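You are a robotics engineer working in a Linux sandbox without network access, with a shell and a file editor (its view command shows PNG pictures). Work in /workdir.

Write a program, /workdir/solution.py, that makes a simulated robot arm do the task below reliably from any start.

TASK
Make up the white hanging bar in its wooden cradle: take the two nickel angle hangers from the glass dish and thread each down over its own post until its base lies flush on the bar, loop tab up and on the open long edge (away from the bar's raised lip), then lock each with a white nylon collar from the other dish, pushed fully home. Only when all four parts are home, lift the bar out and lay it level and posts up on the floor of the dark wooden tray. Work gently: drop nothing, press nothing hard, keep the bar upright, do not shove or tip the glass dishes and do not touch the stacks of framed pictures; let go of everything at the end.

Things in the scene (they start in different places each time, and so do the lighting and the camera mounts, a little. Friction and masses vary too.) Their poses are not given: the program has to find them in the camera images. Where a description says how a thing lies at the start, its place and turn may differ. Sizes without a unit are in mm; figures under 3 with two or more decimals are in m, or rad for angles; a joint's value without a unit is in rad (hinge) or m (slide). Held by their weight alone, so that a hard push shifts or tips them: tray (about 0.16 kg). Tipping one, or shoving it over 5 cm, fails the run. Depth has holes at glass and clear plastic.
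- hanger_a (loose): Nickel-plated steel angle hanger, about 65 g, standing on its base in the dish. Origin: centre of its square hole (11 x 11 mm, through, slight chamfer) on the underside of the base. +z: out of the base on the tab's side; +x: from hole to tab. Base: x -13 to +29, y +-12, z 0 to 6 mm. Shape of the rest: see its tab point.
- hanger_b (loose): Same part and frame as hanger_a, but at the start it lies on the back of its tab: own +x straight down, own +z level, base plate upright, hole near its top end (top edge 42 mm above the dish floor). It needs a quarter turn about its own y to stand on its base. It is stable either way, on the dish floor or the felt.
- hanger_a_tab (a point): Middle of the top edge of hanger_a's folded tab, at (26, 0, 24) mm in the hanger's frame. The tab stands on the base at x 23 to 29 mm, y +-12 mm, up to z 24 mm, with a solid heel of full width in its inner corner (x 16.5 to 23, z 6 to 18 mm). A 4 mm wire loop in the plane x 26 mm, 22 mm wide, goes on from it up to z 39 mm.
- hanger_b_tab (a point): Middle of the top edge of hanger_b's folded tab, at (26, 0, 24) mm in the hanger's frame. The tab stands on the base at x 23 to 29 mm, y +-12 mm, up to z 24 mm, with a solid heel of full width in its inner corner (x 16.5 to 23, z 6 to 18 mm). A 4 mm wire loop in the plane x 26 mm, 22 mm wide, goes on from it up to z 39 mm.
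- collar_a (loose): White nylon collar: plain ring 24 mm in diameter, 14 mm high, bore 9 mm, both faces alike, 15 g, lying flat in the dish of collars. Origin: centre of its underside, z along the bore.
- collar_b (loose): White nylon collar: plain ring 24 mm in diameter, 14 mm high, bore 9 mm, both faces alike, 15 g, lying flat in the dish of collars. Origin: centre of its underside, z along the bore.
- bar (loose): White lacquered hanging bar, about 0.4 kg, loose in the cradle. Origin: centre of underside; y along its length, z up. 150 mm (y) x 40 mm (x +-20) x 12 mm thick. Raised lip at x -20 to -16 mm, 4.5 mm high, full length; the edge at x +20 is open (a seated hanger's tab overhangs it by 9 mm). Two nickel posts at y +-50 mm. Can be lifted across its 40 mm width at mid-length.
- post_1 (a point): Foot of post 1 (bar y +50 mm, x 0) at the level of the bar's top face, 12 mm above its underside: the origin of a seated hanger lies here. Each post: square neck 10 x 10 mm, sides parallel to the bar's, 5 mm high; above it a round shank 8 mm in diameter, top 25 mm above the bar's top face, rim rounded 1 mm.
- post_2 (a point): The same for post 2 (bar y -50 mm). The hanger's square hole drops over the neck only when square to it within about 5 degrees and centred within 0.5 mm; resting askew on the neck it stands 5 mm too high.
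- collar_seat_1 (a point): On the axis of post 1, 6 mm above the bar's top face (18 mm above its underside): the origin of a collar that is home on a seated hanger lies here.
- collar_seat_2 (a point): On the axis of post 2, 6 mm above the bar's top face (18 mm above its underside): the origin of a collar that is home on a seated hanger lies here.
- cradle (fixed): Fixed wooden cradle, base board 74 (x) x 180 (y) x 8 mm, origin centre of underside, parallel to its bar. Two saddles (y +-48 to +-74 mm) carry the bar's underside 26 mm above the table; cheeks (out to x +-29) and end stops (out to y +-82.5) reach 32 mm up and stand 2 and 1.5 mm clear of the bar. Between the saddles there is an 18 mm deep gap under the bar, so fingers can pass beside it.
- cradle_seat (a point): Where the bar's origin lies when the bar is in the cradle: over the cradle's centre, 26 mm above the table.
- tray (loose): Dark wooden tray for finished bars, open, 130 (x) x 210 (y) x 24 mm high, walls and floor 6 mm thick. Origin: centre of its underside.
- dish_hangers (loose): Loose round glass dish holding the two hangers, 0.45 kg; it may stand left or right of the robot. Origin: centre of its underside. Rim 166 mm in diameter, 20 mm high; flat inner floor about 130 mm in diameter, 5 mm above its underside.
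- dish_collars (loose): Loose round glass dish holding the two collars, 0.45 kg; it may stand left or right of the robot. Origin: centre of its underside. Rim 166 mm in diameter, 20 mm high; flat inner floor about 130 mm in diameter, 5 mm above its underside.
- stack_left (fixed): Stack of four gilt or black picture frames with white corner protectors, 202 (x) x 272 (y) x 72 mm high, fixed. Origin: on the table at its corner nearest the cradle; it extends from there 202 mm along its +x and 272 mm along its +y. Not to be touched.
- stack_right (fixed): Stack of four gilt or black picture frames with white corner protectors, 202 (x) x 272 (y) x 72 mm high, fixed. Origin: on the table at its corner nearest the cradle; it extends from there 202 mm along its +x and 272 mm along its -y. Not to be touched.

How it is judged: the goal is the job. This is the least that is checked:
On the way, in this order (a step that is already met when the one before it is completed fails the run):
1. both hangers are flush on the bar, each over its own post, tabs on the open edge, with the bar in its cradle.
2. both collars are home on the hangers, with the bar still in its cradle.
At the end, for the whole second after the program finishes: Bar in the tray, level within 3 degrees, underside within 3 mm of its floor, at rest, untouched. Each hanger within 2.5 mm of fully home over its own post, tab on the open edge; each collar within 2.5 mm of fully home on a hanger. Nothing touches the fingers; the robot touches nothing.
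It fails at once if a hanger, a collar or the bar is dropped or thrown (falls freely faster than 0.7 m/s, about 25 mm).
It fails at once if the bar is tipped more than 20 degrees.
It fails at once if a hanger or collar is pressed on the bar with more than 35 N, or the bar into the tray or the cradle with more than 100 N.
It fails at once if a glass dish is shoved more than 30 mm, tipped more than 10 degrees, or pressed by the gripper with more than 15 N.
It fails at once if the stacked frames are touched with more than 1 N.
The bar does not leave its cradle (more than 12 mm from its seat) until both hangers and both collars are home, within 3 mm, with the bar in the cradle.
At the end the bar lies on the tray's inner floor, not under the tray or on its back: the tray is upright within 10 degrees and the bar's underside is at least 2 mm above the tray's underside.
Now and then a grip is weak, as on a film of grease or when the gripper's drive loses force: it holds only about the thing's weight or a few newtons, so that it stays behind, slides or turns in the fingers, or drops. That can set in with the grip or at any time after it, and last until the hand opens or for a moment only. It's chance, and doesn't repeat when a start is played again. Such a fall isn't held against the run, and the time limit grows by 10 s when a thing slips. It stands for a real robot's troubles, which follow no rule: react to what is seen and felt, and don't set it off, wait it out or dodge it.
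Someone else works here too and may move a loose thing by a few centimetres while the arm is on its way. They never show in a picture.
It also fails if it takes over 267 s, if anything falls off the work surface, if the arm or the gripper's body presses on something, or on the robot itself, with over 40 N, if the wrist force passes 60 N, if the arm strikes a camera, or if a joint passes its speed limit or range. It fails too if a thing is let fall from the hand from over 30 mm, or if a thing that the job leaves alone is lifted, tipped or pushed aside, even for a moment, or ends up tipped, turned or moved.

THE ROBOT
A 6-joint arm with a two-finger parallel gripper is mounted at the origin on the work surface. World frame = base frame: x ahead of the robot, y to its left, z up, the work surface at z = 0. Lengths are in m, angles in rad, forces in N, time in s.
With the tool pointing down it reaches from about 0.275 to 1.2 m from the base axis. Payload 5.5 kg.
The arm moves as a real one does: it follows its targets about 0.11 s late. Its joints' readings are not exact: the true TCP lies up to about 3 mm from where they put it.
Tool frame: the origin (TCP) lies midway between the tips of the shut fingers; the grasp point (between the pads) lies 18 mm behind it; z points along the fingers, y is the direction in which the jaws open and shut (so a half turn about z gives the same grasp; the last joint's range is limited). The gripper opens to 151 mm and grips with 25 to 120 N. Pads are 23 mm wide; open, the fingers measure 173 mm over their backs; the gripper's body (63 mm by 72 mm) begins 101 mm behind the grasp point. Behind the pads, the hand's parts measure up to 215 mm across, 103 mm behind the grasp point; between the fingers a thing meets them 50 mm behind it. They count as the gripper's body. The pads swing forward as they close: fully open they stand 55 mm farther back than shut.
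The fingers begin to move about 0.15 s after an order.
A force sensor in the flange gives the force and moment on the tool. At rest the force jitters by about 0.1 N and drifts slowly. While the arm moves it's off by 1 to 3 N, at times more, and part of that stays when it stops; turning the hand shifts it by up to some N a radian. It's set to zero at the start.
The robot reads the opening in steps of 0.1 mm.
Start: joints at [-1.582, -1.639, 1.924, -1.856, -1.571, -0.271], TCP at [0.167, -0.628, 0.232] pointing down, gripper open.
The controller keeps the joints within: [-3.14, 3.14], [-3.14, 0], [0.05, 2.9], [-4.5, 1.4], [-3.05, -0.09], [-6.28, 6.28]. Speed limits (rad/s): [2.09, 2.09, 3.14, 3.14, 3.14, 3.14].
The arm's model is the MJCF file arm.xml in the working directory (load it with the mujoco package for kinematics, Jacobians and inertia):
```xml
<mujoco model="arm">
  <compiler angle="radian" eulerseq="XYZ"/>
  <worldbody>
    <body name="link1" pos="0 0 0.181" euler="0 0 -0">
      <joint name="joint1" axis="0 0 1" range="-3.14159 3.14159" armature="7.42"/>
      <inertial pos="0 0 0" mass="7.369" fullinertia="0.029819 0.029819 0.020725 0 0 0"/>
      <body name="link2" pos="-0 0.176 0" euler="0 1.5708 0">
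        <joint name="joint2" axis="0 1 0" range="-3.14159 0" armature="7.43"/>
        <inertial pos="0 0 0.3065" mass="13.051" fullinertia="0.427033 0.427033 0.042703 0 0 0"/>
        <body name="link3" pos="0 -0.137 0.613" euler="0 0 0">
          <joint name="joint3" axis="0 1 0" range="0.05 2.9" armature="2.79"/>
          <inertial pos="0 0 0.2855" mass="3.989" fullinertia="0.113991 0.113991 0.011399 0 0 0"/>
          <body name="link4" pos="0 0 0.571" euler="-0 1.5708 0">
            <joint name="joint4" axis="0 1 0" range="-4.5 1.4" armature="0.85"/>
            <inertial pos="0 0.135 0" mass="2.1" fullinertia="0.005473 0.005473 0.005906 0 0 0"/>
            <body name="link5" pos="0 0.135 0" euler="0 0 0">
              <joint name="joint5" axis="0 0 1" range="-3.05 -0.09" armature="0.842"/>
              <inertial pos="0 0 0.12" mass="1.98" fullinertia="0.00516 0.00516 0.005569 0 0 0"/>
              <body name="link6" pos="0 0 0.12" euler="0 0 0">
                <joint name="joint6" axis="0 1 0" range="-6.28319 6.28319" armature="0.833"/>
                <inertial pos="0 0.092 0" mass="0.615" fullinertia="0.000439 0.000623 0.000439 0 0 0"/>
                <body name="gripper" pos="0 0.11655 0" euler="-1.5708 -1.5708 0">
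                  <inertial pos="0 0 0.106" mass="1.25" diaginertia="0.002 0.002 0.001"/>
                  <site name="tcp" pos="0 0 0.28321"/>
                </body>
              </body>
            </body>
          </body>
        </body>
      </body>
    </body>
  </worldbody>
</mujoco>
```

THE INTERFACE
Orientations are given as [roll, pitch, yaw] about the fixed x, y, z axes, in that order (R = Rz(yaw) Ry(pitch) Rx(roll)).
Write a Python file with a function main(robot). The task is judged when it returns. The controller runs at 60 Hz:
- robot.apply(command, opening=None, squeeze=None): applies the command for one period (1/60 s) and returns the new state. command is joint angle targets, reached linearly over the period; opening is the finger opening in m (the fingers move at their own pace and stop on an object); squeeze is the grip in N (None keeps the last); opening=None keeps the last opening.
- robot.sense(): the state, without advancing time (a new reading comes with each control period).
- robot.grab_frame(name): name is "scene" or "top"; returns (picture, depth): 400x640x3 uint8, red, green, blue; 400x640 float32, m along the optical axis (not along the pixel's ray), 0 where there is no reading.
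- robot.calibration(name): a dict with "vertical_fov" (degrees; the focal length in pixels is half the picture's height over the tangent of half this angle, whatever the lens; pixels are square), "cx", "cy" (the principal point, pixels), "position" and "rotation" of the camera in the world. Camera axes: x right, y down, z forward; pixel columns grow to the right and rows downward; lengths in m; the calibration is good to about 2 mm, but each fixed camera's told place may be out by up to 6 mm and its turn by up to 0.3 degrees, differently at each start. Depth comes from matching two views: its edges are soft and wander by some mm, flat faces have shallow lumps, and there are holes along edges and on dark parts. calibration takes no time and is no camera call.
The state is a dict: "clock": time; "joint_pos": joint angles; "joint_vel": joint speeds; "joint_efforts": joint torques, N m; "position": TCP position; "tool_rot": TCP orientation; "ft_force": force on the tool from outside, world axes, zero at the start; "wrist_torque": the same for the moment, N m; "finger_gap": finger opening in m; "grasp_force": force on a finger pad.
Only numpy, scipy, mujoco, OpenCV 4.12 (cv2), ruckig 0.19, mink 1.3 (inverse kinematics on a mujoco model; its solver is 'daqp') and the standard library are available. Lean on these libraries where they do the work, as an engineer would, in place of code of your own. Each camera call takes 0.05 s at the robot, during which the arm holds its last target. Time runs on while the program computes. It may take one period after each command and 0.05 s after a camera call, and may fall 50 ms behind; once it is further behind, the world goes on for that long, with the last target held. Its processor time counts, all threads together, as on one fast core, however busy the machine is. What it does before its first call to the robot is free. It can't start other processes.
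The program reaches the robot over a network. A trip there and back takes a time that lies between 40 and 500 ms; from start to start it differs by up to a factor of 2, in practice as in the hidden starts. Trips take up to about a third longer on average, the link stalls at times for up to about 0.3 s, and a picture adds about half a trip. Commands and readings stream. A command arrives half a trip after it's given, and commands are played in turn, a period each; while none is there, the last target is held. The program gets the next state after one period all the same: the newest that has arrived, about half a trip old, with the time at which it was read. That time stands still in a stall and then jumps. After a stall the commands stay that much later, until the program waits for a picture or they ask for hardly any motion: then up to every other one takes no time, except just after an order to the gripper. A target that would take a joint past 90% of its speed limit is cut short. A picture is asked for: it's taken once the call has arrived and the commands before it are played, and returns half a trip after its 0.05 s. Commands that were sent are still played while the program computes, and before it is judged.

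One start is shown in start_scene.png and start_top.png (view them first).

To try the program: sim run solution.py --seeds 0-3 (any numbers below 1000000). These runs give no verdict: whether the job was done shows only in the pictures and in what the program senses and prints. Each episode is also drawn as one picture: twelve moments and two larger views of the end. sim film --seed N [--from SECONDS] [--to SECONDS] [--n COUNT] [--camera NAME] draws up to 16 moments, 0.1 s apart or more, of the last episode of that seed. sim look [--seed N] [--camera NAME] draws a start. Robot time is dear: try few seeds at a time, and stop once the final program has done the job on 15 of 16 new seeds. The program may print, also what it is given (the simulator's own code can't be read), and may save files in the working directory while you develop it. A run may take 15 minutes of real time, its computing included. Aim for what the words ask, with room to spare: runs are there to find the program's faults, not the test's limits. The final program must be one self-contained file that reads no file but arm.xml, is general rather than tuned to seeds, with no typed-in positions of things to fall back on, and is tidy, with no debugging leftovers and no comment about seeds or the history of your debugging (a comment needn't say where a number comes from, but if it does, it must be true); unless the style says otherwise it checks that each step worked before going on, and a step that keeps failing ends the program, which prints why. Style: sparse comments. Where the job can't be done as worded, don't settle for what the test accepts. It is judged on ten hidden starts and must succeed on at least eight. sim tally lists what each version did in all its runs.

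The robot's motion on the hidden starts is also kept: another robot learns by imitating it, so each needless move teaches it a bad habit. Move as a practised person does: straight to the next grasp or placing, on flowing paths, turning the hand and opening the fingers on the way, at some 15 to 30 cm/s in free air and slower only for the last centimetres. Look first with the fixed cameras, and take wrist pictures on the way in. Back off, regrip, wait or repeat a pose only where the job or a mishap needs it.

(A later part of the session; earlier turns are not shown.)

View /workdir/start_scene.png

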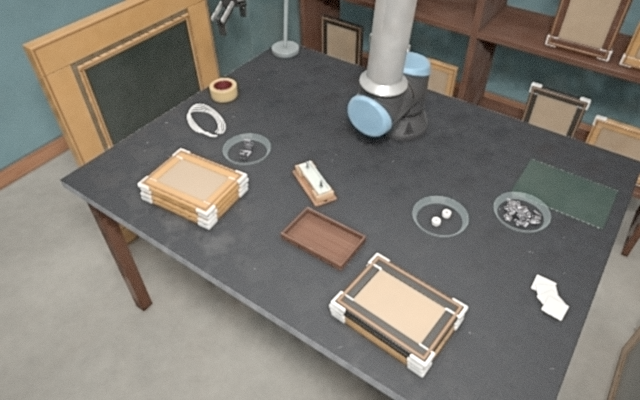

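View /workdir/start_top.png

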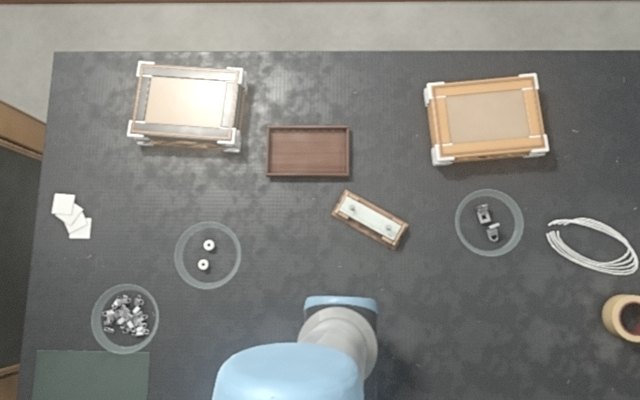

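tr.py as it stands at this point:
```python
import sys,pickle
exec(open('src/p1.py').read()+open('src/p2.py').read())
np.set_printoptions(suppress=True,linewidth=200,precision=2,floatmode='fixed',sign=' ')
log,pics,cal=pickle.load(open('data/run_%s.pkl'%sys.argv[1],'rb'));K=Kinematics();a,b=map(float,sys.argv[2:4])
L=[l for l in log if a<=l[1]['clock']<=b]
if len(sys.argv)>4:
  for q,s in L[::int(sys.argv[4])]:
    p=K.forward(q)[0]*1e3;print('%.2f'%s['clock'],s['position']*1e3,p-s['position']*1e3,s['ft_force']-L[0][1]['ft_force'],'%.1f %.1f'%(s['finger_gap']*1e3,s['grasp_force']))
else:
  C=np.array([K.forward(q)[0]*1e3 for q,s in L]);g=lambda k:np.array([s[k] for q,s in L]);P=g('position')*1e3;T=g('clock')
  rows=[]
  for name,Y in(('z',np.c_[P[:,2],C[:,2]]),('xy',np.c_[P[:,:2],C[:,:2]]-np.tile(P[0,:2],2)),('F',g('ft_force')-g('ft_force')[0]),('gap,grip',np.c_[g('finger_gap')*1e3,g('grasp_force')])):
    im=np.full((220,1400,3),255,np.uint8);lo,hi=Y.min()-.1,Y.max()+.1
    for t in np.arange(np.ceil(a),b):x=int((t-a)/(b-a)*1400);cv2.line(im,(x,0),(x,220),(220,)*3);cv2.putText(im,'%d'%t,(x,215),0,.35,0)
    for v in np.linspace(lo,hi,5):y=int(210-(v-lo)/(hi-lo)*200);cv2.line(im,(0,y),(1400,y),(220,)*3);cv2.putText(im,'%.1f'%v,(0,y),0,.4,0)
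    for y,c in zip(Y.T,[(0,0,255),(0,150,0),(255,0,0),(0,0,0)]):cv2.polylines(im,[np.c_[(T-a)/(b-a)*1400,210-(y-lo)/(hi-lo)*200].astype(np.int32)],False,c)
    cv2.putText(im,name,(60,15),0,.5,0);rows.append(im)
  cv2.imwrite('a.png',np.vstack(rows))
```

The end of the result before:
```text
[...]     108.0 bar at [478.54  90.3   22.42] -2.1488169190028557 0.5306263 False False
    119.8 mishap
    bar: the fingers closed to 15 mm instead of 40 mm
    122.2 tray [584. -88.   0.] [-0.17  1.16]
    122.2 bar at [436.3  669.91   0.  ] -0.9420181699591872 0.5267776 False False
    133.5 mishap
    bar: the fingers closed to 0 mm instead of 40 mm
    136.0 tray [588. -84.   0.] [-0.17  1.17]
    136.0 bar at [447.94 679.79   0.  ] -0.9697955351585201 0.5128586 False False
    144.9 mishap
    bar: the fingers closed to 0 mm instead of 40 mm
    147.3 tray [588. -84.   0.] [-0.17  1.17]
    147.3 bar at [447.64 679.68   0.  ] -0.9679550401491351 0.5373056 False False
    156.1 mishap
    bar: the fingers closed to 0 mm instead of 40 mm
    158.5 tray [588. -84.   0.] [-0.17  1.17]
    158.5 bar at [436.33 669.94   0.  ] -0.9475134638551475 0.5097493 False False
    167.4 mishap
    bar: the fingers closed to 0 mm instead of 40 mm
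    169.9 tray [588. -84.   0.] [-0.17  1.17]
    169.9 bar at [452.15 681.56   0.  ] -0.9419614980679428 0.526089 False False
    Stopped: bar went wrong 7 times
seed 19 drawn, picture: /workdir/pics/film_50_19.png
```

```bash
cd /workdir; python -c "
import cv2
a=cv2.imread('pics/film_50_19.png')[675:]
cv2.imwrite('a.png',np.hstack([cv2.resize(a[140:330,180:400],None,fx=4,fy=4,interpolation=2),cv2.resize(a[150:340,790:1010],None,fx=4,fy=4,interpolation=2)]))"; python tr.py 19 90.2 91.9 8
```

View /workdir/a.png

```text
90.20 [ 403.84  129.39   26.31] [ 0.19 -0.02  0.92] [ 0.00  0.00  0.00] 36.4 71.9
90.33 [ 403.73  129.41   26.32] [ 0.30 -0.04  7.40] [ 0.29 -0.01 -0.36] 36.4 71.9
90.46 [ 403.43  129.42   27.85] [ 0.60 -0.05 13.54] [ 0.46  0.81 -2.55] 36.4 72.1
90.46 [ 403.43  129.42   27.85] [ 1.18 -0.48 15.15] [ 0.46  0.81 -2.55] 36.4 72.1
90.73 [ 403.82  129.40   40.32] [ 6.82 -4.93  2.68] [-0.01  1.27 -1.97] 36.4 72.1
90.86 [ 403.90  129.26   42.34] [ 20.08 -15.19   0.66] [ 0.36  1.53 -1.78] 36.4 72.2
90.99 [ 407.31  126.68   42.60] [ 33.44 -26.66   0.40] [-0.52  1.36 -1.14] 36.4 72.1
91.12 [ 417.71  118.75   42.64] [ 39.80 -33.94   0.36] [-1.21  1.27 -1.09] 36.4 72.1
91.27 [ 434.53  105.09   42.71] [ 39.59 -36.63   0.29] [ 0.46  1.99 -2.59] 36.4 72.1
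91.40 [ 451.31   90.30   42.71] [ 39.24 -39.32   0.29] [ 0.90  1.04 -1.64] 36.4 72.1
91.52 [ 466.23   76.34   42.96] [ 39.40 -42.72   0.04] [ 0.70 -0.25  3.38] 46.0 0.0
91.67 [ 484.86   57.26   43.01] [ 25.86 -29.81  -0.01] [ 0.89  2.22  2.61] 46.0 0.2
91.79 [ 499.85   40.47   43.06] [ 10.87 -13.01  -0.06] [ 2.43  0.47  2.45] 46.0 0.0
Traceback (most recent call last):
  File "<string>", line 4, in <module>
    cv2.imwrite('a.png',np.hstack([cv2.resize(a[140:330,180:400],None,fx=4,fy=4,interpolation=2),cv2.resize(a[150:340,790:1010],None,fx=4,fy=4,interpolation=2)]))
                        ^^
NameError: name 'np' is not defined
```

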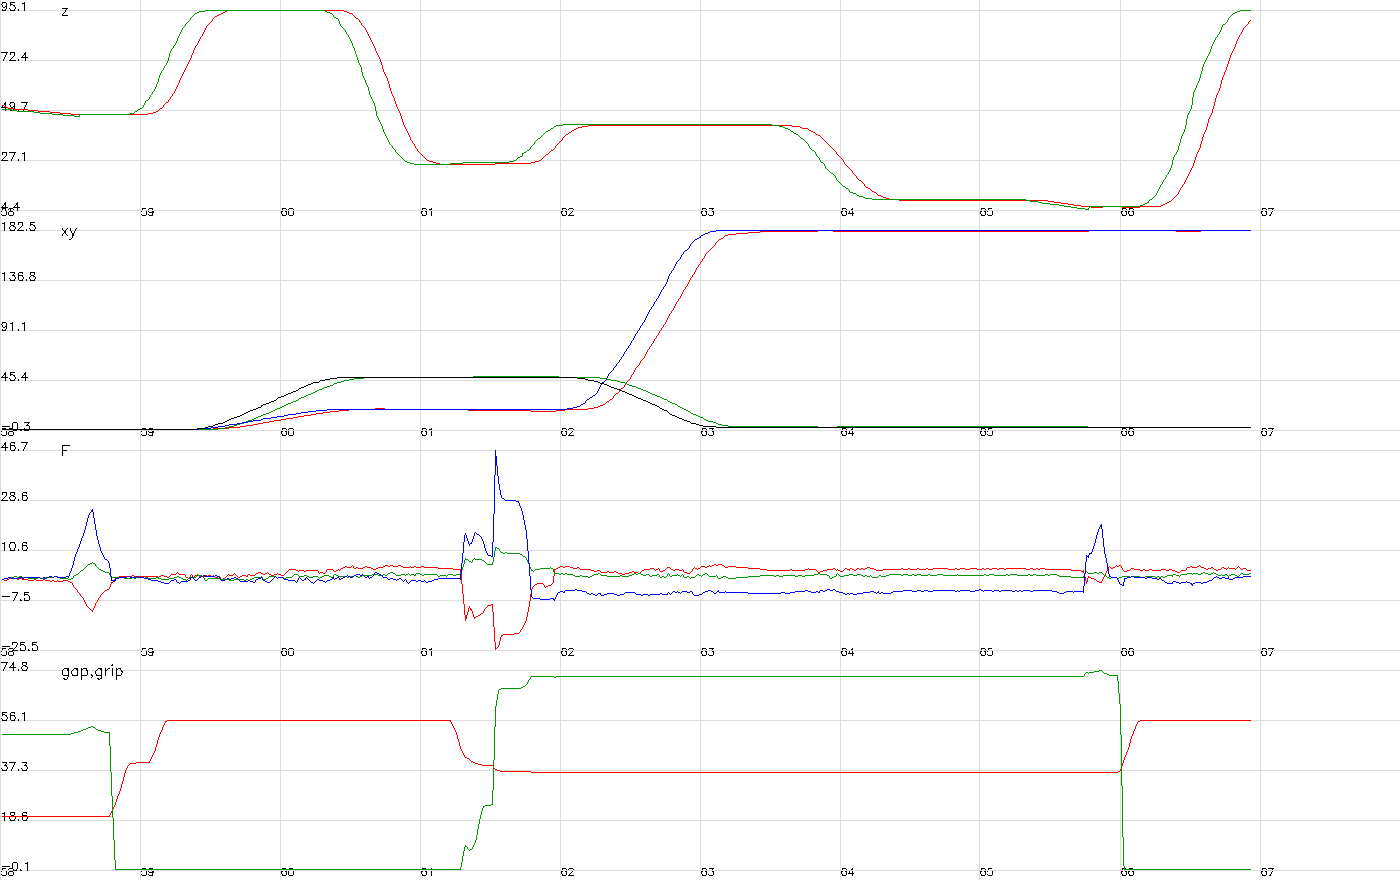

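```bash
cd /workdir; sim film --seed 19 --from 93.9 --to 94 --n 1 --camera top;sim film --seed 19 --from 93.9 --to 94 --n 1; python -c "
import cv2,numpy as np
a,b=[cv2.resize(cv2.imread('pics/part_%d_19.png'%i),(1200,900)) for i in(4,5)]
cv2.imwrite('a.png',cv2.resize(np.hstack([a[300:680,360:800],b[300:680,420:860]]),None,fx=2,fy=2,interpolation=2))"
```

View /workdir/a.png

```text
picture: /workdir/pics/part_4_19.png
picture: /workdir/pics/part_5_19.png
```

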